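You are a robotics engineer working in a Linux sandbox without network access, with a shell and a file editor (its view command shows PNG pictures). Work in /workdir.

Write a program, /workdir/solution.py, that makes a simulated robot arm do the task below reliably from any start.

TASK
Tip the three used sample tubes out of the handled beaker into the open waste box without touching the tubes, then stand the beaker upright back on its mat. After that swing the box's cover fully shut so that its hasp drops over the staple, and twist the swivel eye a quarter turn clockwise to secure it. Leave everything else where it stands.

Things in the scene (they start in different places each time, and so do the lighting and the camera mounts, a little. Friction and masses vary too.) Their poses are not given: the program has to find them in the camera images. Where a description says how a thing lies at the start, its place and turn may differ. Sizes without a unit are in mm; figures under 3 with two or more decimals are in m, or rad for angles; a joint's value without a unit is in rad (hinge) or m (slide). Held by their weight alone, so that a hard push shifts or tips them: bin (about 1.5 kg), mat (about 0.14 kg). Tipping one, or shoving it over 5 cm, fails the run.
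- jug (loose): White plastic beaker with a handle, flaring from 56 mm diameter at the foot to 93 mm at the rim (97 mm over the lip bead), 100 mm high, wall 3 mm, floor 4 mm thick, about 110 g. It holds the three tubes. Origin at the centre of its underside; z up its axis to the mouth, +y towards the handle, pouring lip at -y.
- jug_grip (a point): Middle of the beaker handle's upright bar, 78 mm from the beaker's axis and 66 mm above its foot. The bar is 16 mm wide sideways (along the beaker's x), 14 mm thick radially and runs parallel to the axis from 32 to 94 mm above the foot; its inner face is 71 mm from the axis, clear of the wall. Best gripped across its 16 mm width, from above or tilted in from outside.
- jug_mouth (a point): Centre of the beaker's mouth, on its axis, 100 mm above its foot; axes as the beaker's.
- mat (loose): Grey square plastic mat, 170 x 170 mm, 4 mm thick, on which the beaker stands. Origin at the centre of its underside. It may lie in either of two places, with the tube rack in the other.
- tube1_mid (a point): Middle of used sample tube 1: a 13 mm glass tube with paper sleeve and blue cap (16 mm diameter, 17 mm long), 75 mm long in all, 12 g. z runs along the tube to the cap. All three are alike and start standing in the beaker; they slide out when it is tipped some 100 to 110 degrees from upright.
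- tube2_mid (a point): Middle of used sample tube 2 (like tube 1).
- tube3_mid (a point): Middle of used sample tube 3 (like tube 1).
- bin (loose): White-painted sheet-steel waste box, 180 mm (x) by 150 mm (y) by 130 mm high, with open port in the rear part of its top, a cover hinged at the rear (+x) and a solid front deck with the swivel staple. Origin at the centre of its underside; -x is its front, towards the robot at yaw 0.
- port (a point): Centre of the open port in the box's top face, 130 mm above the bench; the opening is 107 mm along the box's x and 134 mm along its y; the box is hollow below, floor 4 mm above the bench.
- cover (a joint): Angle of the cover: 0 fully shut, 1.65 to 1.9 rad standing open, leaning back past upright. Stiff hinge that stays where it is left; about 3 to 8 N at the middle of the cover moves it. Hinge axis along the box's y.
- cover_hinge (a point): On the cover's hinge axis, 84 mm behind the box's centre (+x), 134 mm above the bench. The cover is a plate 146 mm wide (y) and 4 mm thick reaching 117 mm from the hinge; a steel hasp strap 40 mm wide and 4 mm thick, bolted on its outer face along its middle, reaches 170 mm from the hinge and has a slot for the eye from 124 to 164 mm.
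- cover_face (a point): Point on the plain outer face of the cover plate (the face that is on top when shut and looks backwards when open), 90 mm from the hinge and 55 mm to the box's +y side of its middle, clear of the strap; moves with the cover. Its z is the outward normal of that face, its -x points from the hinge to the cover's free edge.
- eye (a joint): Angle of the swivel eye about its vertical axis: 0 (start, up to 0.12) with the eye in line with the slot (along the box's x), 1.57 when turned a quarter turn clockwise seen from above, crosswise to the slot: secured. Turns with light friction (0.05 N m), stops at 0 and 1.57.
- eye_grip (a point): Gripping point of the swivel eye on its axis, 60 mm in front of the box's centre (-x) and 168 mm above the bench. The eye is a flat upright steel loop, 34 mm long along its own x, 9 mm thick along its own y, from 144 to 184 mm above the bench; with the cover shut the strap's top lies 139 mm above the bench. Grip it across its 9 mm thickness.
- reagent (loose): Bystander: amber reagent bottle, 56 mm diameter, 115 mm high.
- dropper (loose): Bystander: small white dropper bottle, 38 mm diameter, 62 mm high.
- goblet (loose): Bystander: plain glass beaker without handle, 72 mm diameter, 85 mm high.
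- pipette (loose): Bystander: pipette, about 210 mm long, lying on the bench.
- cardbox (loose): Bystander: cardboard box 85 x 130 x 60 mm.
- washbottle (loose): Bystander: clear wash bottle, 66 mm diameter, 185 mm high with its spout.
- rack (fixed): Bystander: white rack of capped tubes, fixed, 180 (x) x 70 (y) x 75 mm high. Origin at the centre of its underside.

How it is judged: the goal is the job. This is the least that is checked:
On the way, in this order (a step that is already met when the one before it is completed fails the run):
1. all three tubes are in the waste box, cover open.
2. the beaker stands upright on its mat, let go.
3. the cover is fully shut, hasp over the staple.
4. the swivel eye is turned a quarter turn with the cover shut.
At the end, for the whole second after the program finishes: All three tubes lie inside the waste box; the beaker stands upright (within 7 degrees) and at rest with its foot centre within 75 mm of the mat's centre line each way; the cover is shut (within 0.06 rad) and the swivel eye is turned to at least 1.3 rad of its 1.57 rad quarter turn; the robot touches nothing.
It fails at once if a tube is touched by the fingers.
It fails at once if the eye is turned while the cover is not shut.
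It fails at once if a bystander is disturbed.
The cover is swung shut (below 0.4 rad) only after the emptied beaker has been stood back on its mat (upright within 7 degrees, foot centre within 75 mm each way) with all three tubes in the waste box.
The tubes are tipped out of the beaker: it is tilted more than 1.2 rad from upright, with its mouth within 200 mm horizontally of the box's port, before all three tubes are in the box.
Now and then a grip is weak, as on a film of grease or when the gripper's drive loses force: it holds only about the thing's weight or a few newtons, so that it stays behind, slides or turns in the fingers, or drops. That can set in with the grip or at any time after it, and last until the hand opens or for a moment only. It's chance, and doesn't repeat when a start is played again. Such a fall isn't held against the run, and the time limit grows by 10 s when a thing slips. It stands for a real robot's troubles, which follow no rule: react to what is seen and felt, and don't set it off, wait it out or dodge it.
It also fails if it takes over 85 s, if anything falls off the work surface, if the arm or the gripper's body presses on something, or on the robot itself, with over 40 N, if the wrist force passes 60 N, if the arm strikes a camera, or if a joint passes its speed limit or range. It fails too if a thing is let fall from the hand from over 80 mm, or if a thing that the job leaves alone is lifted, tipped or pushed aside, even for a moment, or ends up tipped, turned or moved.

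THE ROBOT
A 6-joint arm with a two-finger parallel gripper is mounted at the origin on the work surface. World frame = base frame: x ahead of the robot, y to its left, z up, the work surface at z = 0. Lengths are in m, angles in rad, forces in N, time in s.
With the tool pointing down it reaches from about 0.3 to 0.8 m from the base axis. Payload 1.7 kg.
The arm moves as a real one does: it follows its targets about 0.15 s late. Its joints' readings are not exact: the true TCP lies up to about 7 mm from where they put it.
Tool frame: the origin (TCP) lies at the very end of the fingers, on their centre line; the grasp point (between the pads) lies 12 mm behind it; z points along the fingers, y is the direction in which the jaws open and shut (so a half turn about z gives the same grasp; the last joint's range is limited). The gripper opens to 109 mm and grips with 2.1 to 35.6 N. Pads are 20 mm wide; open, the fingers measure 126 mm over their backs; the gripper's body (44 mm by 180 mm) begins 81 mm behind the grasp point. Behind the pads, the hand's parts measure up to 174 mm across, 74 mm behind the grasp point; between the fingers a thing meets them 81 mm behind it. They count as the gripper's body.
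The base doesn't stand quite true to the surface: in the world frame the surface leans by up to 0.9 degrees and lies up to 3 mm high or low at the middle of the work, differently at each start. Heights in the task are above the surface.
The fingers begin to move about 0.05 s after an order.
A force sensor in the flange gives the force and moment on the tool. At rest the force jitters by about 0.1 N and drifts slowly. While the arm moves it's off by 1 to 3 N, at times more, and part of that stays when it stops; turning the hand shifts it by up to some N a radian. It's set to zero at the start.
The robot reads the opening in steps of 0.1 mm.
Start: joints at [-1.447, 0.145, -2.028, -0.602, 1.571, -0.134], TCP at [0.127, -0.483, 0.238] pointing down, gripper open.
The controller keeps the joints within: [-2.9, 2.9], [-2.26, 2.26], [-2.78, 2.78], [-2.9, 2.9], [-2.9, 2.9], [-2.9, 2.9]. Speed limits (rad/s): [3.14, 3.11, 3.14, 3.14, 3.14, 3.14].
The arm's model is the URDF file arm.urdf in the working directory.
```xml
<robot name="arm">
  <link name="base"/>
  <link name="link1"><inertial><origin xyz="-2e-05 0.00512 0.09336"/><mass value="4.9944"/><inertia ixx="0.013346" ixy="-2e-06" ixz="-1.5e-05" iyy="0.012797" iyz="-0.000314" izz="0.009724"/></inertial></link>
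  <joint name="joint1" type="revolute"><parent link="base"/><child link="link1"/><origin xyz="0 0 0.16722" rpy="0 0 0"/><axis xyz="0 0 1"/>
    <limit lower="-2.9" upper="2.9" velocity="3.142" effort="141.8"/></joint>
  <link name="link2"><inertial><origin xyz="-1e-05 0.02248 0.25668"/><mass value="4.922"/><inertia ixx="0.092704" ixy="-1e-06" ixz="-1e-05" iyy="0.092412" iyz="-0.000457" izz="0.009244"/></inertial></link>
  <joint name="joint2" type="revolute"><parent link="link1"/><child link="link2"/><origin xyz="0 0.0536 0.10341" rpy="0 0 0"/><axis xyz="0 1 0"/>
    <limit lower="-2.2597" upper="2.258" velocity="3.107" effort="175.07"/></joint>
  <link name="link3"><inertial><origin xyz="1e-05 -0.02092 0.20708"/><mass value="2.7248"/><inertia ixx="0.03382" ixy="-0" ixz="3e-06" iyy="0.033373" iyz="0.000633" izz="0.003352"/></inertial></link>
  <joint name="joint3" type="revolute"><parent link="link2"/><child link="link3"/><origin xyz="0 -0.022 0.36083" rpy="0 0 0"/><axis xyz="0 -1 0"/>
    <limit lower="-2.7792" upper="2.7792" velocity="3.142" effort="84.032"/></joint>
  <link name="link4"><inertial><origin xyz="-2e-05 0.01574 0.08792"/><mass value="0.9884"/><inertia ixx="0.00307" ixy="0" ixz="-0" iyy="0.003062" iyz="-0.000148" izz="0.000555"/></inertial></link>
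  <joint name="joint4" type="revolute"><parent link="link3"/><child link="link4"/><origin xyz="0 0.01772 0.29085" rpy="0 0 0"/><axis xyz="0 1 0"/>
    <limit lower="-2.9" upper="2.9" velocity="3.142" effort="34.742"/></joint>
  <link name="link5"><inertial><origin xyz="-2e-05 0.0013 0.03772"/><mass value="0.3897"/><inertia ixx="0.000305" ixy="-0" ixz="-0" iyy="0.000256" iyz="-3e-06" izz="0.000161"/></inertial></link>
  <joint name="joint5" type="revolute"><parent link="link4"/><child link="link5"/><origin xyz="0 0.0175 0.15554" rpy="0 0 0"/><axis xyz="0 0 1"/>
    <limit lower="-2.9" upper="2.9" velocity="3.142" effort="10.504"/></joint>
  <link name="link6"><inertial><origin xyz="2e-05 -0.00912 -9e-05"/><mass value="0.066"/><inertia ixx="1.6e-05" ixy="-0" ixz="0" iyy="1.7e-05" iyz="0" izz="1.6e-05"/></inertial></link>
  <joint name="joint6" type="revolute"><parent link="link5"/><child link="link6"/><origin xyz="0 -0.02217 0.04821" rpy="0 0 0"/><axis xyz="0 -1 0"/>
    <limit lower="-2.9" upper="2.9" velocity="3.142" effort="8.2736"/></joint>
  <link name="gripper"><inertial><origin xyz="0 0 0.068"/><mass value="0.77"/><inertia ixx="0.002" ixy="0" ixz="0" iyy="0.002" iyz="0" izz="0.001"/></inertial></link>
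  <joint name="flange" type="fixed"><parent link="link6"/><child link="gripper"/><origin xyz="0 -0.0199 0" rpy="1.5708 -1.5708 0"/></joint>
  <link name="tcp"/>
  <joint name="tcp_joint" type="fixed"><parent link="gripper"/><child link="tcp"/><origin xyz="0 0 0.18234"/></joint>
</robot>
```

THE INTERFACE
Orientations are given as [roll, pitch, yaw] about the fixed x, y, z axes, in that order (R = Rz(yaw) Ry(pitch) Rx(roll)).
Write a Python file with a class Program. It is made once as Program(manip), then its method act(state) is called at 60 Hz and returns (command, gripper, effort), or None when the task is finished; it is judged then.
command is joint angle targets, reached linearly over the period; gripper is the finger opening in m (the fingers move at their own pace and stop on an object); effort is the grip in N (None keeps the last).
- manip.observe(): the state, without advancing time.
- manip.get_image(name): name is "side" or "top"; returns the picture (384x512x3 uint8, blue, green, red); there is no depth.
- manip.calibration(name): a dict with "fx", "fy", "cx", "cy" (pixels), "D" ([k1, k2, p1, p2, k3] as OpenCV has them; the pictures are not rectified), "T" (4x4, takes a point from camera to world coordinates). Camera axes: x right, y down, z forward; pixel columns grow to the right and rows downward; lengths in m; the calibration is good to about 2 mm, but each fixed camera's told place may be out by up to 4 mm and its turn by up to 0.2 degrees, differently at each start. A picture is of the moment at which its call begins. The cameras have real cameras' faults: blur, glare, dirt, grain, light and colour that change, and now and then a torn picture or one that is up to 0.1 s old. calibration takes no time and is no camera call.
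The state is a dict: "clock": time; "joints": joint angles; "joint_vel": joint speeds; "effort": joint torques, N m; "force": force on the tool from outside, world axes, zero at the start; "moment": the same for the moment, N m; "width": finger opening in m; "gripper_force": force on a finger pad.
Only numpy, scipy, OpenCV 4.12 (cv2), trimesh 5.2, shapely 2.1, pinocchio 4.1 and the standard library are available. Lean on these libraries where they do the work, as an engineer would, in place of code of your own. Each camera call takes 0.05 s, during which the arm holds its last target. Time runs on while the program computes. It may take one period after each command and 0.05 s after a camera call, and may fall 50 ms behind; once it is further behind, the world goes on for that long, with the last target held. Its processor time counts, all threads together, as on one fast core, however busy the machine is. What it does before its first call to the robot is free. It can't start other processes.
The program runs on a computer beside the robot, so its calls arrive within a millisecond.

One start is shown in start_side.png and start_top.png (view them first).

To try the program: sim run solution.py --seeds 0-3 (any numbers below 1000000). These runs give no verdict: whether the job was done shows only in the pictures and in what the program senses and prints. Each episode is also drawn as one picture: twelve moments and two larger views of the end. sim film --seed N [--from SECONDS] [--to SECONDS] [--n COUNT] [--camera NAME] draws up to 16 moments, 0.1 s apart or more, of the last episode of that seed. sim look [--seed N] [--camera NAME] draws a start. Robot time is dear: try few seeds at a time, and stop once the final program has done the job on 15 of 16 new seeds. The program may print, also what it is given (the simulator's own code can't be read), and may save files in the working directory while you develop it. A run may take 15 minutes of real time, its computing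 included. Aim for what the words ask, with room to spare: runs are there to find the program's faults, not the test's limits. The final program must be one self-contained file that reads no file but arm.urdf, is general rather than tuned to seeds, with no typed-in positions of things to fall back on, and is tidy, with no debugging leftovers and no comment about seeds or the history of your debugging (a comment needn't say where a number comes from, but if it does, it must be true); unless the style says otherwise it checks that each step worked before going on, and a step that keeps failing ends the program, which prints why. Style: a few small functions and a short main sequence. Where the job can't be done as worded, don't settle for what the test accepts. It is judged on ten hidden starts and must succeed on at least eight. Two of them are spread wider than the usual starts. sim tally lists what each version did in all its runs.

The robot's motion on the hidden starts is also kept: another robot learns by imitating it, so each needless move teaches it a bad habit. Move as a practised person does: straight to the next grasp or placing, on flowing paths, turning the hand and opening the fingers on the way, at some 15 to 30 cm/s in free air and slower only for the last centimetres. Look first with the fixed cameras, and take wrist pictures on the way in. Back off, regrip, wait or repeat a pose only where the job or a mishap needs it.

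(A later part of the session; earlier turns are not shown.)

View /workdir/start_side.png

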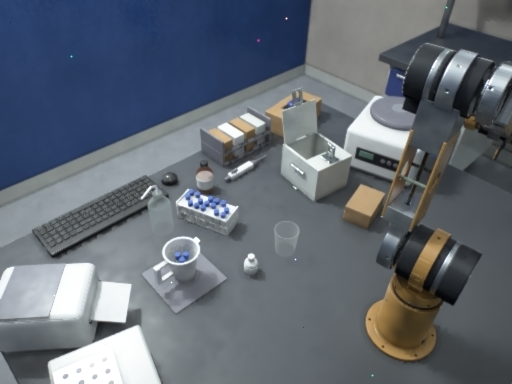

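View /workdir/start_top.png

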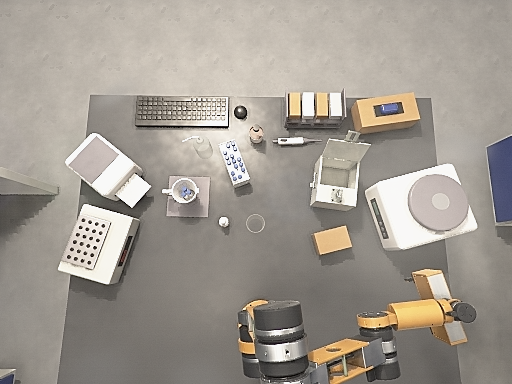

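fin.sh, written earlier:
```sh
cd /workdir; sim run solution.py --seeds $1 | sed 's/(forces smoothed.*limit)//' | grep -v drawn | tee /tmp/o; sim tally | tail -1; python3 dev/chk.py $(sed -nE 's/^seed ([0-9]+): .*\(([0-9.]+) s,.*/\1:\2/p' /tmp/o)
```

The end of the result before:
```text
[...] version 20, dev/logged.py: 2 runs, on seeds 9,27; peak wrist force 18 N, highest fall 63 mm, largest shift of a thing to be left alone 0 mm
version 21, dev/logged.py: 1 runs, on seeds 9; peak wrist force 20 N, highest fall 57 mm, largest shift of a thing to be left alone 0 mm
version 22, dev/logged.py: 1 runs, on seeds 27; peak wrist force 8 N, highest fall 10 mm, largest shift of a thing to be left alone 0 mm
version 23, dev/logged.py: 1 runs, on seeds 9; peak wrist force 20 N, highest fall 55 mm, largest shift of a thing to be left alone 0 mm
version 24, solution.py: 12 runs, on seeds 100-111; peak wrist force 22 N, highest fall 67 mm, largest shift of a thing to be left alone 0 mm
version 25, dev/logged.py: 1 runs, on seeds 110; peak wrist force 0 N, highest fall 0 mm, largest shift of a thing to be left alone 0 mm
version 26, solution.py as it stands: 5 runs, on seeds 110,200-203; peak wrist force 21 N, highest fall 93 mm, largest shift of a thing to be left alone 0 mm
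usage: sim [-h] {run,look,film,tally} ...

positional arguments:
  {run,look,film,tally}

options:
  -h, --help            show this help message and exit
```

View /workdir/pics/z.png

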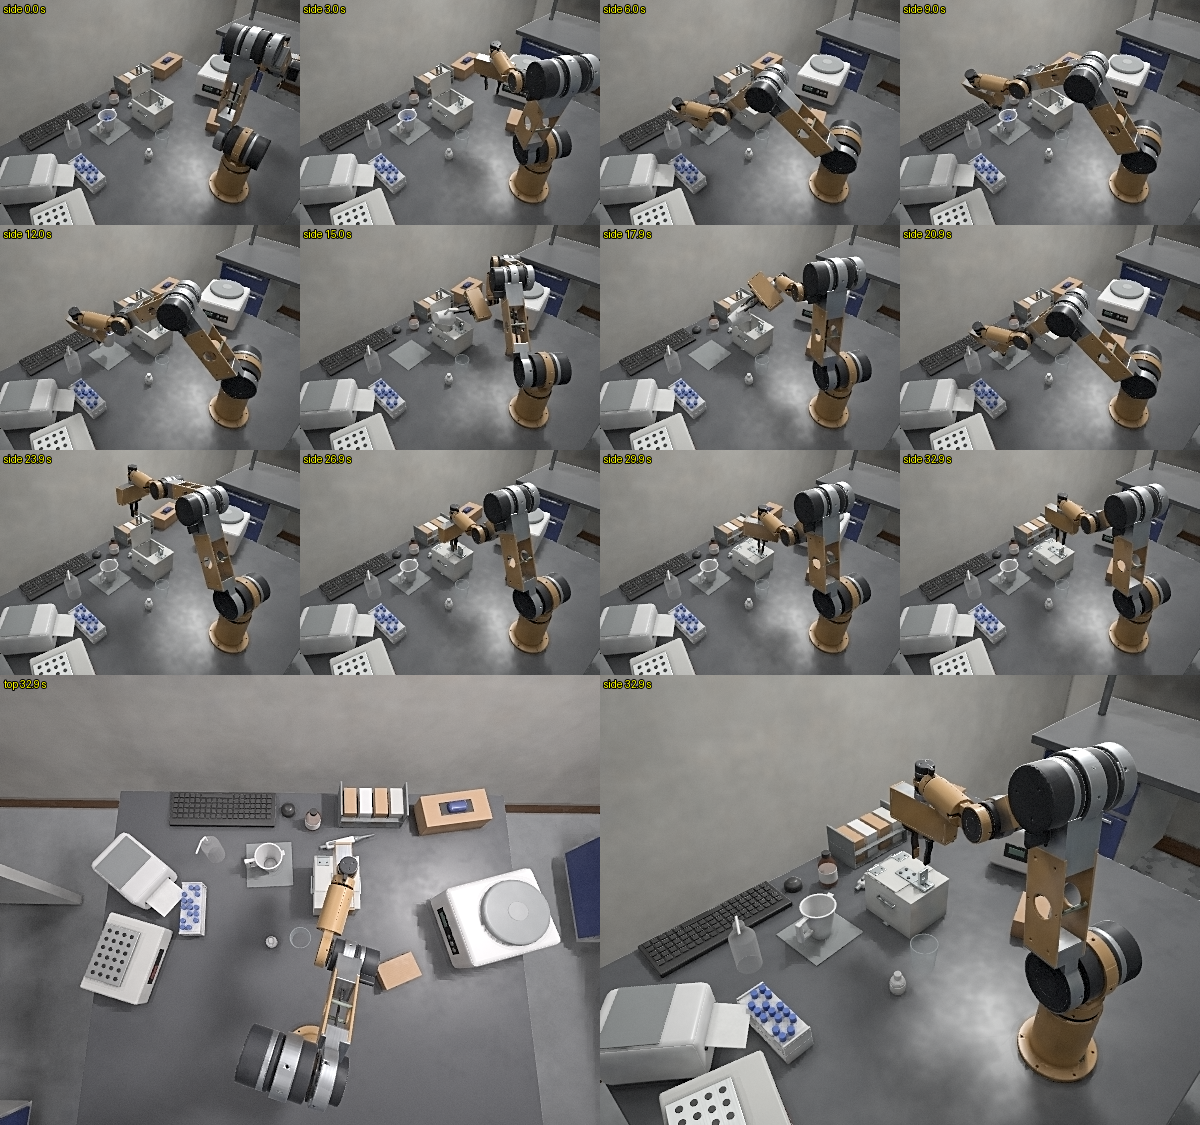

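```bash
cd /workdir; rm pics/chk.png; bash dev/fin.sh 204-207
```

View /workdir/pics/chk.png

```text
seed 204: ran (26.84 s, 1.29 s of it while the program computed)
  peaks : {'wrist_N': 21.21, 'joint_speed': 0.51}
seed 205: ran (27.49 s, 0.96 s of it while the program computed)
  peaks : {'wrist_N': 17.17, 'joint_speed': 0.5}
seed 206: ran (31.67 s, 1.04 s of it while the program computed)
  peaks : {'wrist_N': 21.97, 'joint_speed': 0.51}
seed 207: ran (30.08 s, 1.18 s of it while the program computed)
  peaks : {'wrist_N': 22.22, 'joint_speed': 0.51}
4 run
version 26, solution.py as it stands: 9 runs, on seeds 110,200-207; peak wrist force 22 N, highest fall 93 mm, largest shift of a thing to be left alone 0 mm
```

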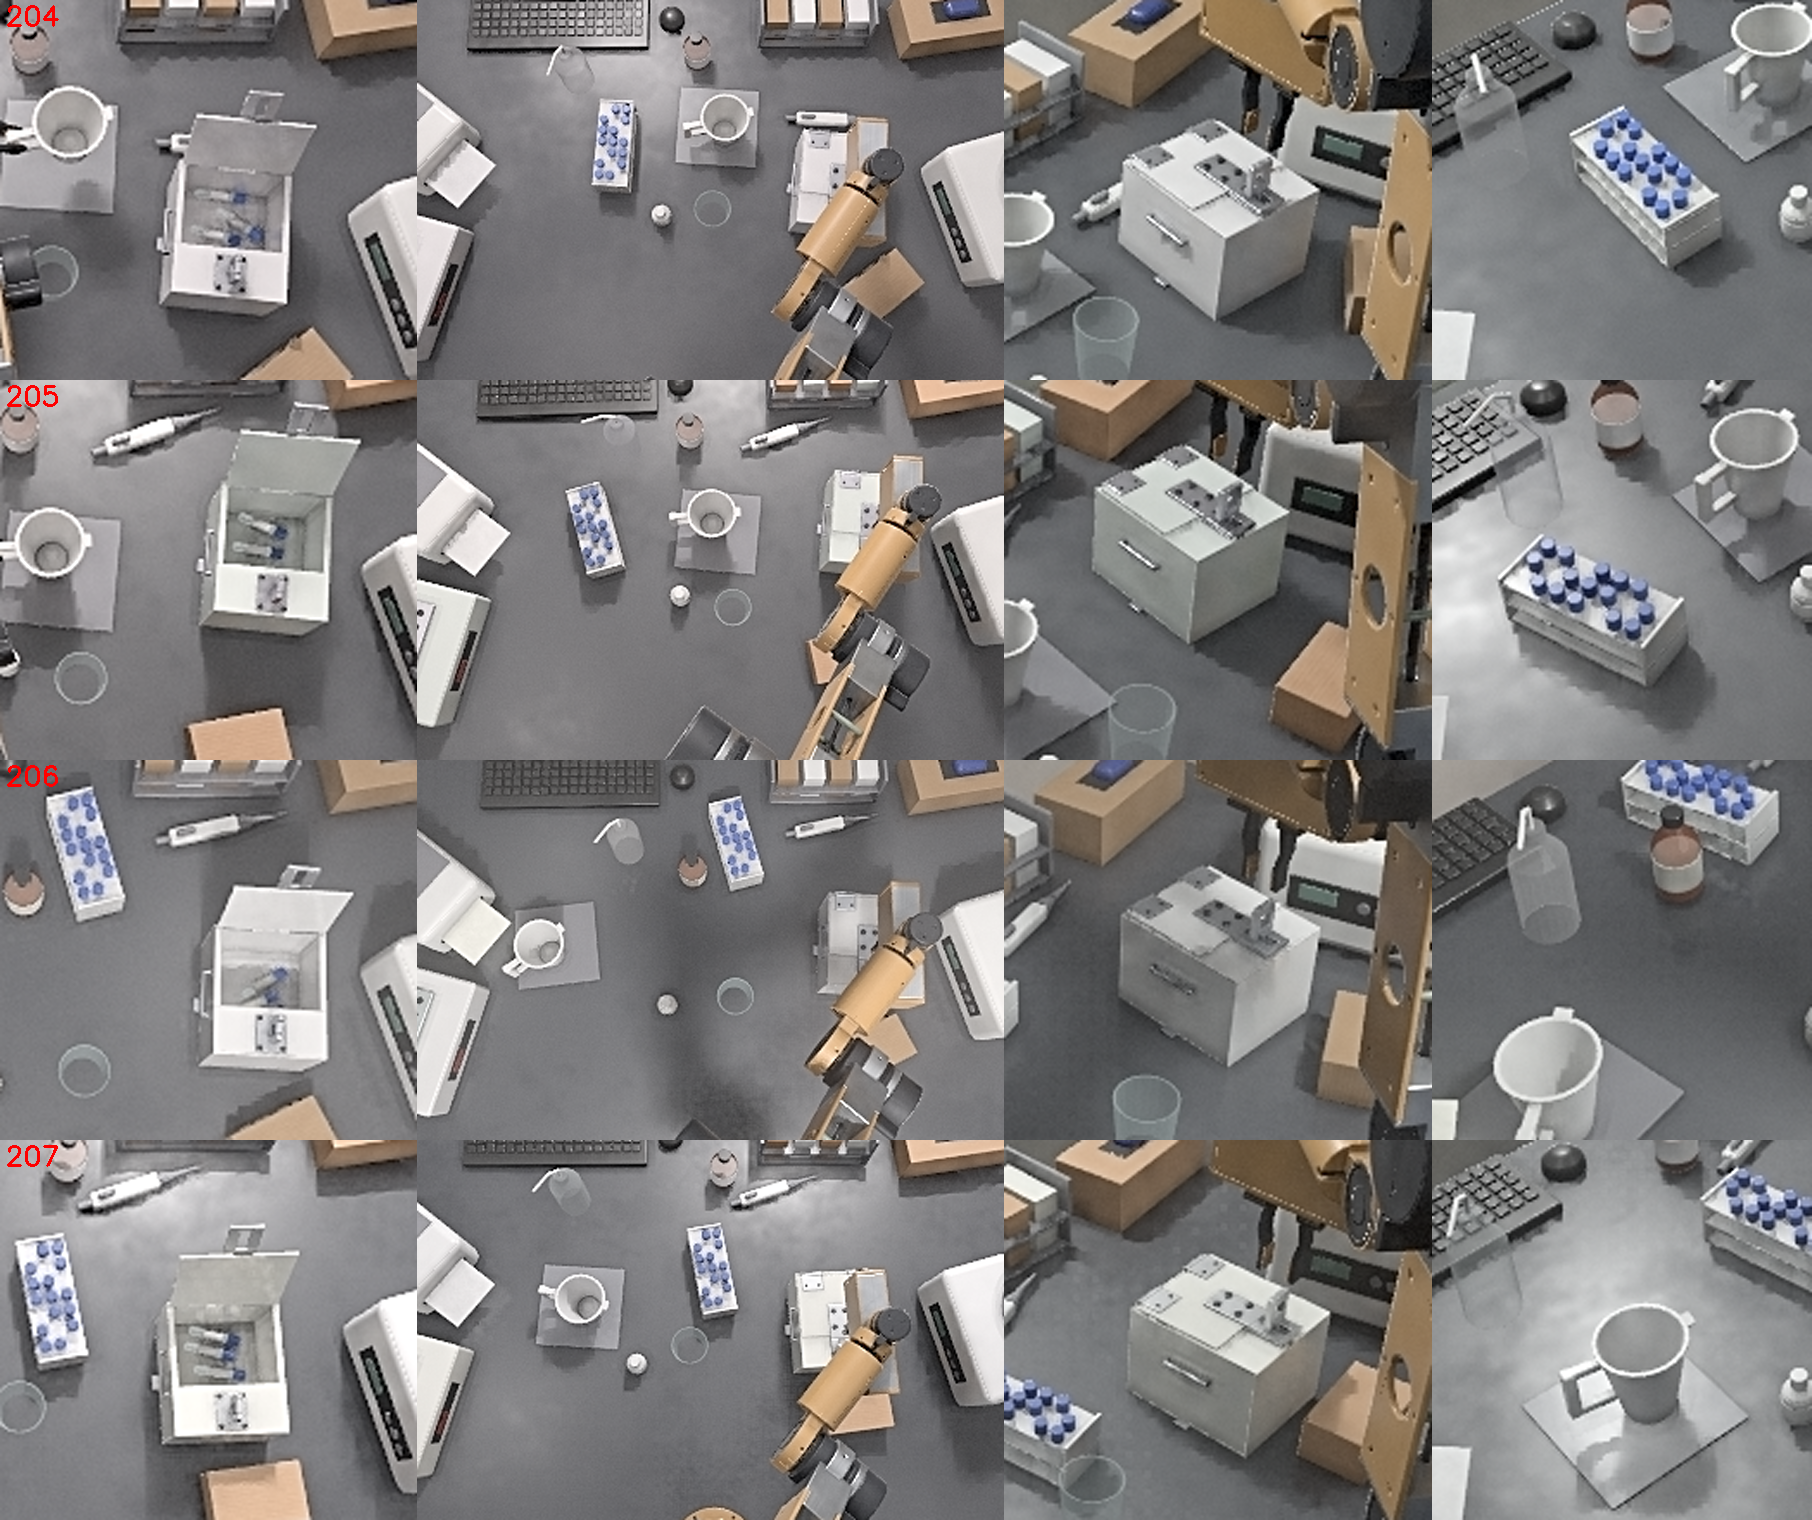

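```bash
cd /workdir; rm pics/chk.png; bash dev/fin.sh 208-211
```

View /workdir/pics/chk.png

```text
seed 208: ran (36.25 s, 1.53 s of it while the program computed)
  peaks : {'wrist_N': 24.18, 'joint_speed': 0.51}
  printed:
    Slip: the handle is not firmly held
seed 209: ran (31.97 s, 1.02 s of it while the program computed)
  peaks : {'wrist_N': 21.77, 'joint_speed': 0.51}
seed 210: ran (28.24 s, 0.84 s of it while the program computed)
  peaks : {'wrist_N': 17.51, 'joint_speed': 0.49}
seed 211: ran (28.17 s, 1.17 s of it while the program computed)
  peaks : {'wrist_N': 21.33, 'joint_speed': 0.51}
4 run
version 26, solution.py as it stands: 13 runs, on seeds 110,200-211; peak wrist force 24 N, highest fall 93 mm, largest shift of a thing to be left alone 0 mm
```

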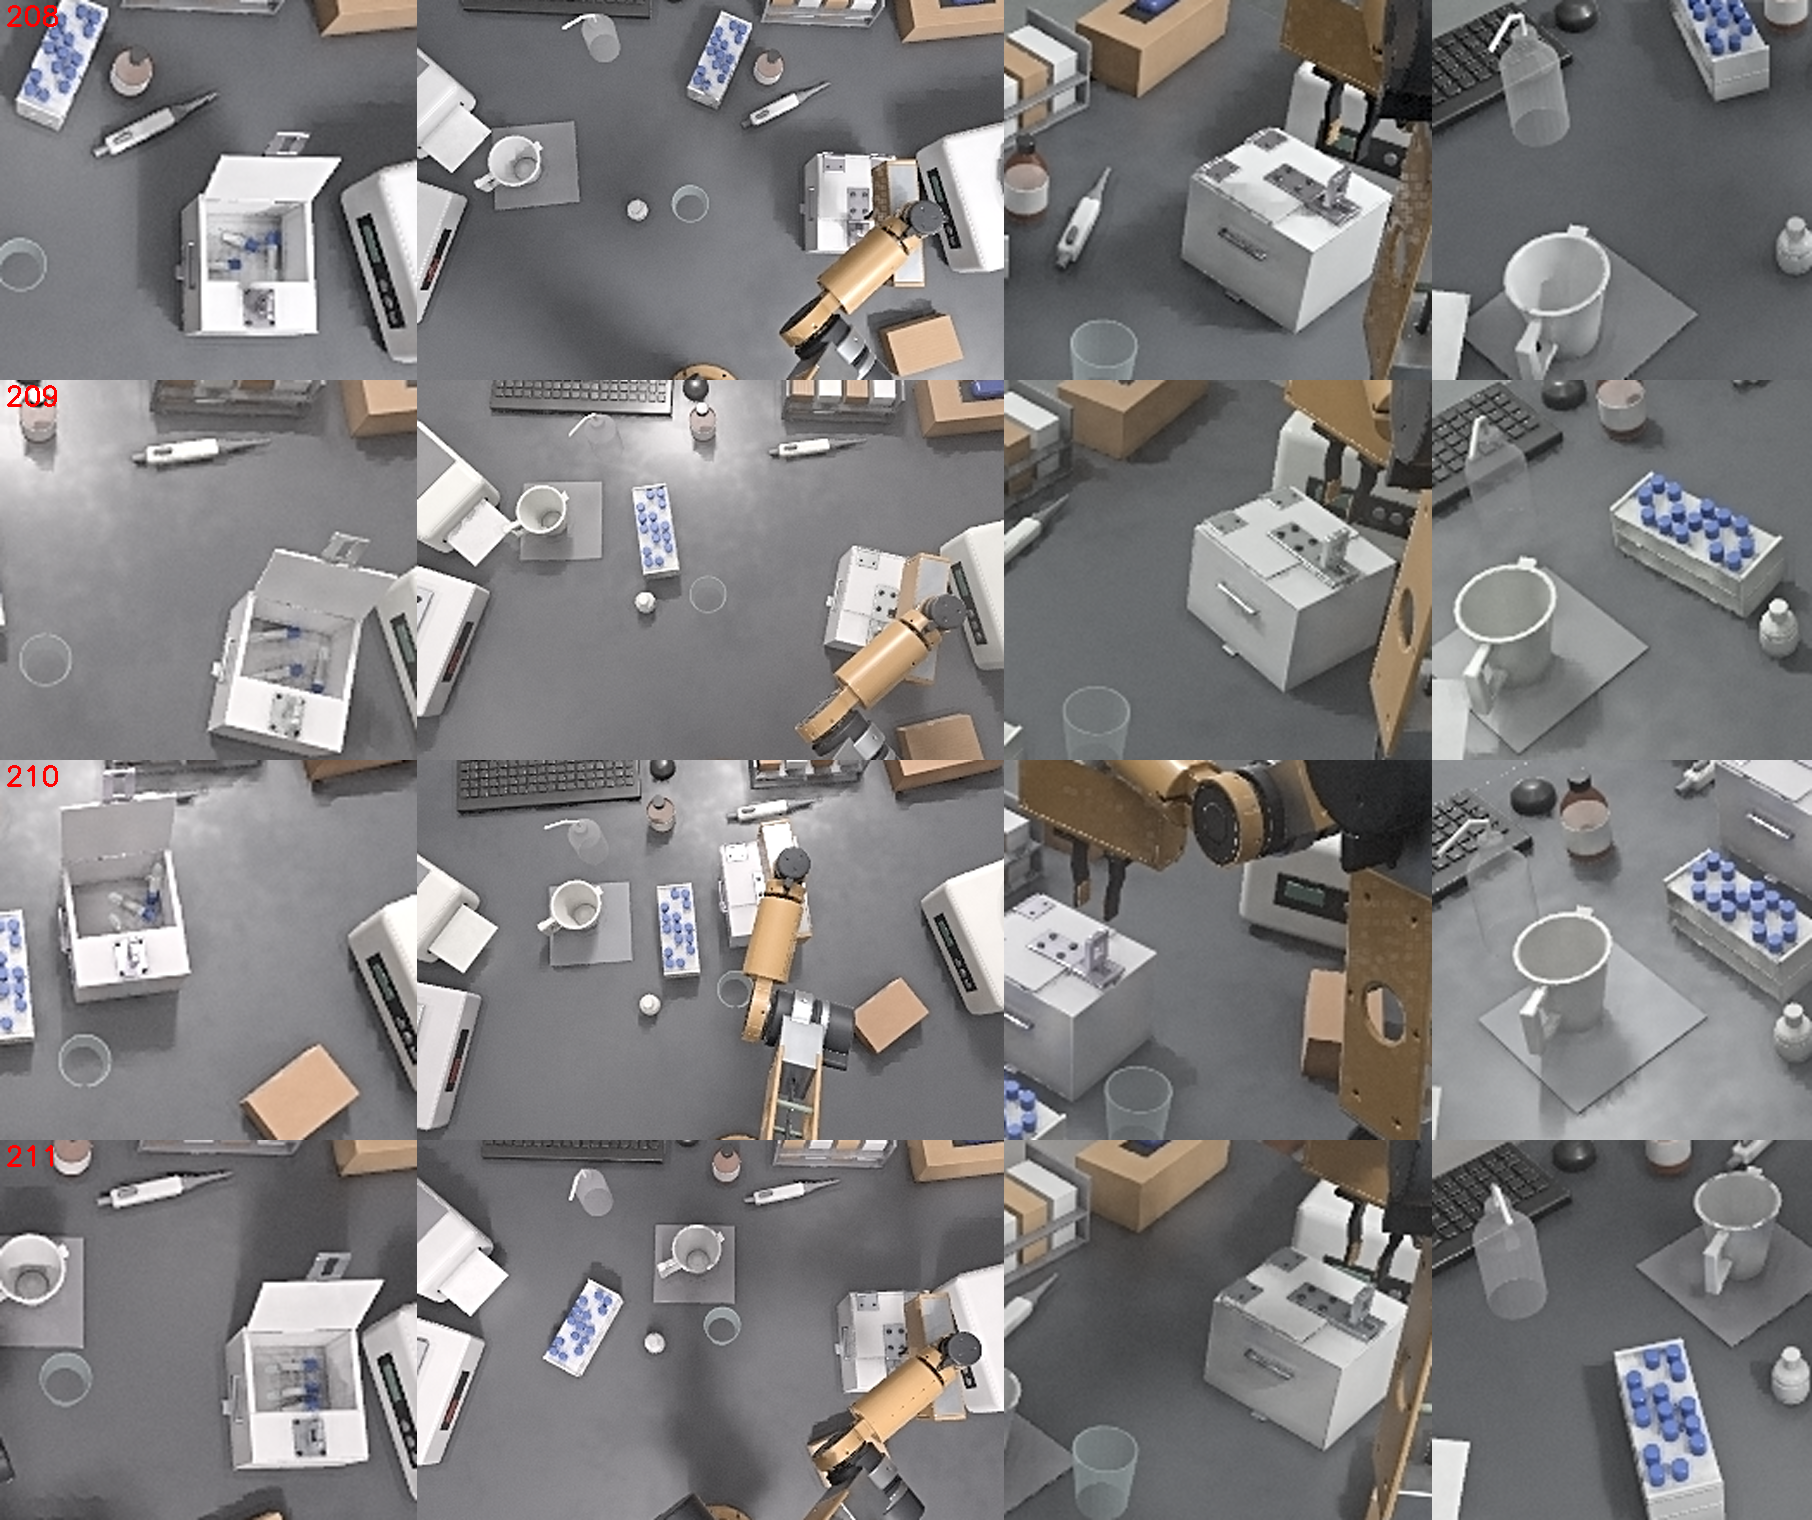

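```bash
cd /workdir; rm pics/chk.png; bash dev/fin.sh 212-215
```

View /workdir/pics/chk.png

```bash
cd /workdir; python3 - <<'E'
import glob,pickle,numpy as np
for f in sorted(glob.glob('data/r_*')):
    d=pickle.load(open(f,'rb')); L=[l[1] for l in d['log'] if l[0].startswith('carry')][:60]
    if L: print(f[7:15],len(L),'force first %.1f min %.1f width %.4f-%.4f'%(L[0]['gripper_force'],min(s['gripper_force'] for s in L),min(s['width'] for s in L),max(s['width'] for s in L)))
E
grep -niE "seed|debug|pickle|imwrite|open\(" solution.py; wc -l solution.py
```

```text
seed 212: ran (32.0 s, 1.15 s of it while the program computed)
  peaks : {'wrist_N': 17.5, 'joint_speed': 0.51}
seed 213: ran (28.51 s, 1.49 s of it while the program computed)
  peaks : {'wrist_N': 16.91, 'joint_speed': 0.5}
seed 214: ran (31.63 s, 1.25 s of it while the program computed)
  peaks : {'wrist_N': 16.28, 'joint_speed': 0.51}
seed 215: ran (28.07 s, 1.32 s of it while the program computed)
  peaks : {'wrist_N': 16.84, 'joint_speed': 0.5}
4 run
version 26, solution.py as it stands: 17 runs, on seeds 110,200-215; peak wrist force 24 N, highest fall 93 mm, largest shift of a thing to be left alone 0 mm
```

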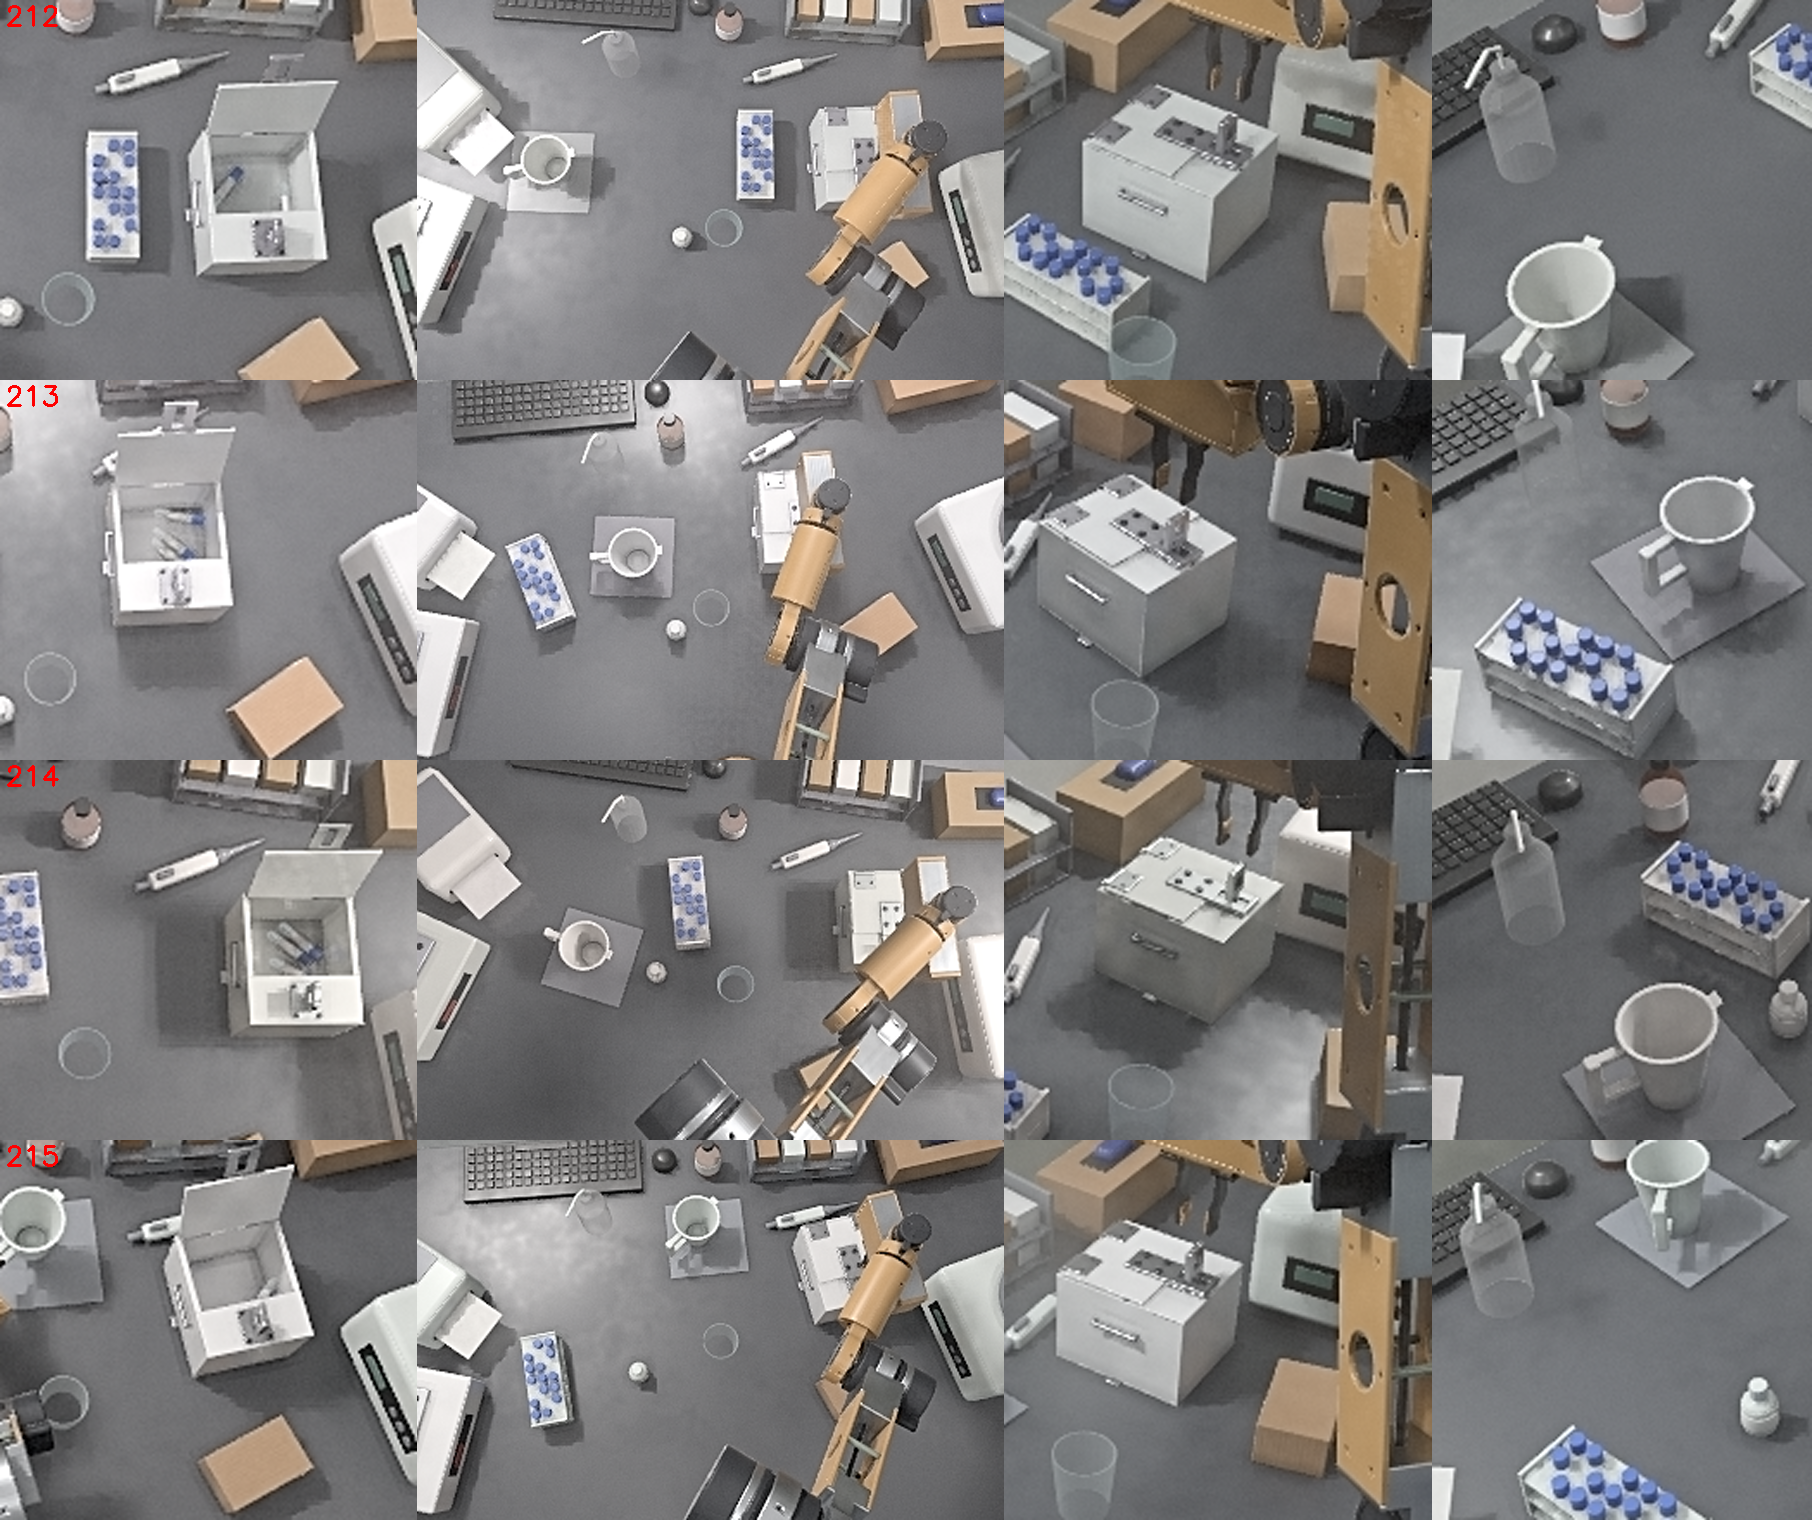

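```text
0.209718 60 force first 34.9 min 34.9 width 0.0159-0.0159
0.213110 60 force first 35.0 min 35.0 width 0.0157-0.0157
0.233628 60 force first 35.0 min 35.0 width 0.0159-0.0159
0.234125 60 force first 35.0 min 35.0 width 0.0157-0.0157
0.234300 60 force first 34.7 min 34.7 width 0.0159-0.0159
0.246347 60 force first 34.6 min 34.6 width 0.0159-0.0159
0.261159 60 force first 34.7 min 34.7 width 0.0159-0.0159
733 solution.py
```

```bash
cd /workdir; python3 - <<'E'
import cv2,subprocess,numpy as np
def film(s,a,b,cam):
    return cv2.imread(subprocess.run(f'sim film --seed {s} --from {a} --to {b} --n 2 --camera {cam}',shell=True,capture_output=True,text=True).stdout.split()[-1])
rows=[]
for s,t0 in ((215,9.8),(212,10.9)):
    T=[]
    for a,b in [(t0+.4*i,t0+.4*i+.2) for i in range(4)]+[(t0+3,t0+5)]:
        p=film(s,round(a,1),round(b,1),'top')
        for k,t in ((0,a),(600,b)): T.append(cv2.putText(cv2.resize(p[150:290,k+325:k+465],(360,360),interpolation=cv2.INTER_CUBIC),'%d %.1f'%(s,t),(5,22),0,.7,(0,0,255),2))
    rows+=[np.hstack(T[:5]),np.hstack(T[5:])]
cv2.imwrite('pics/z.png',np.vstack(rows))
E
```

View /workdir/pics/z.png

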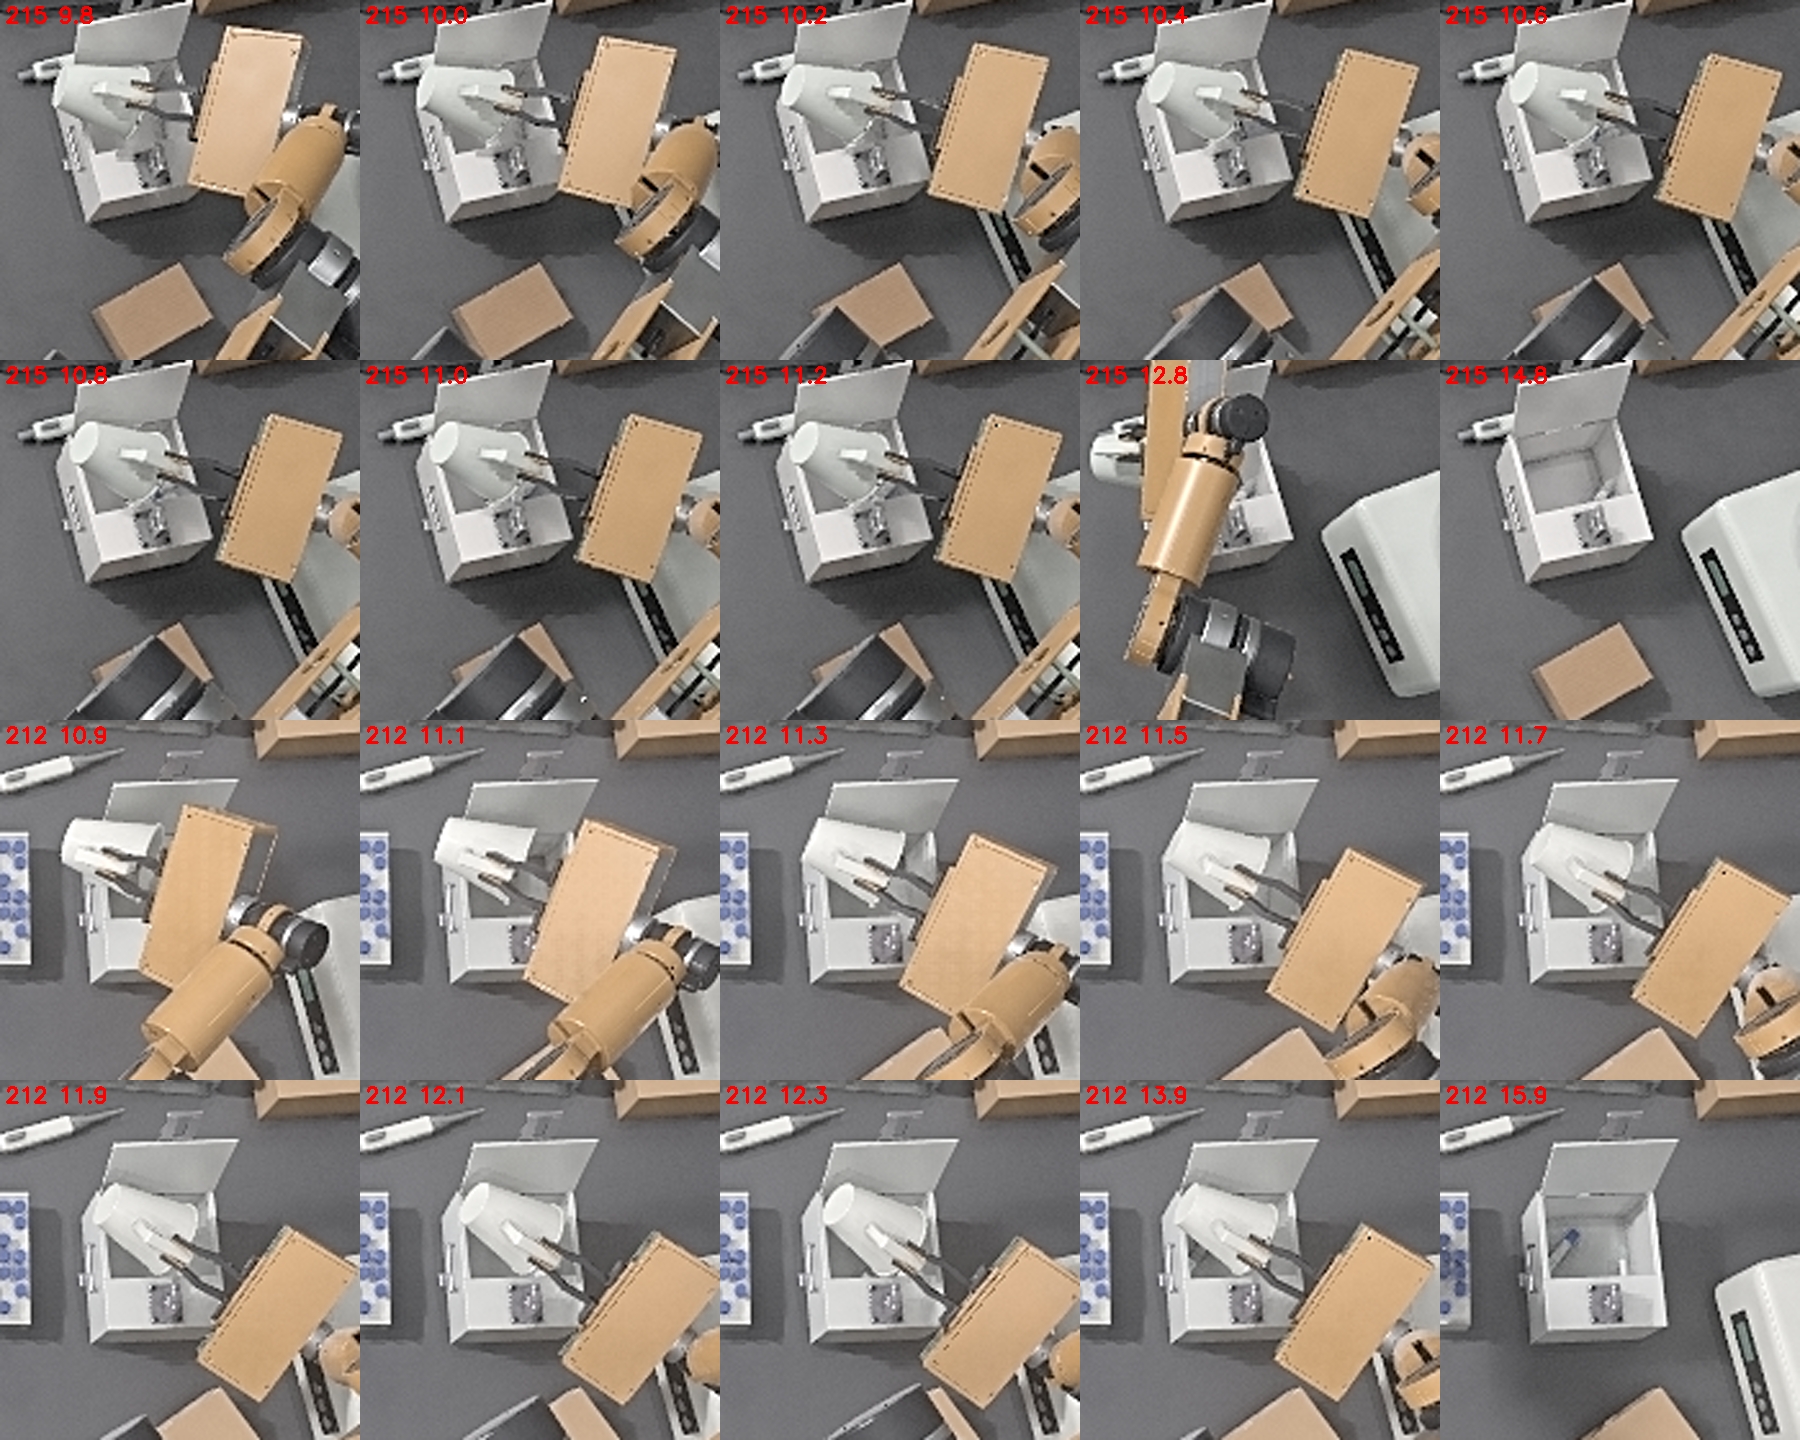

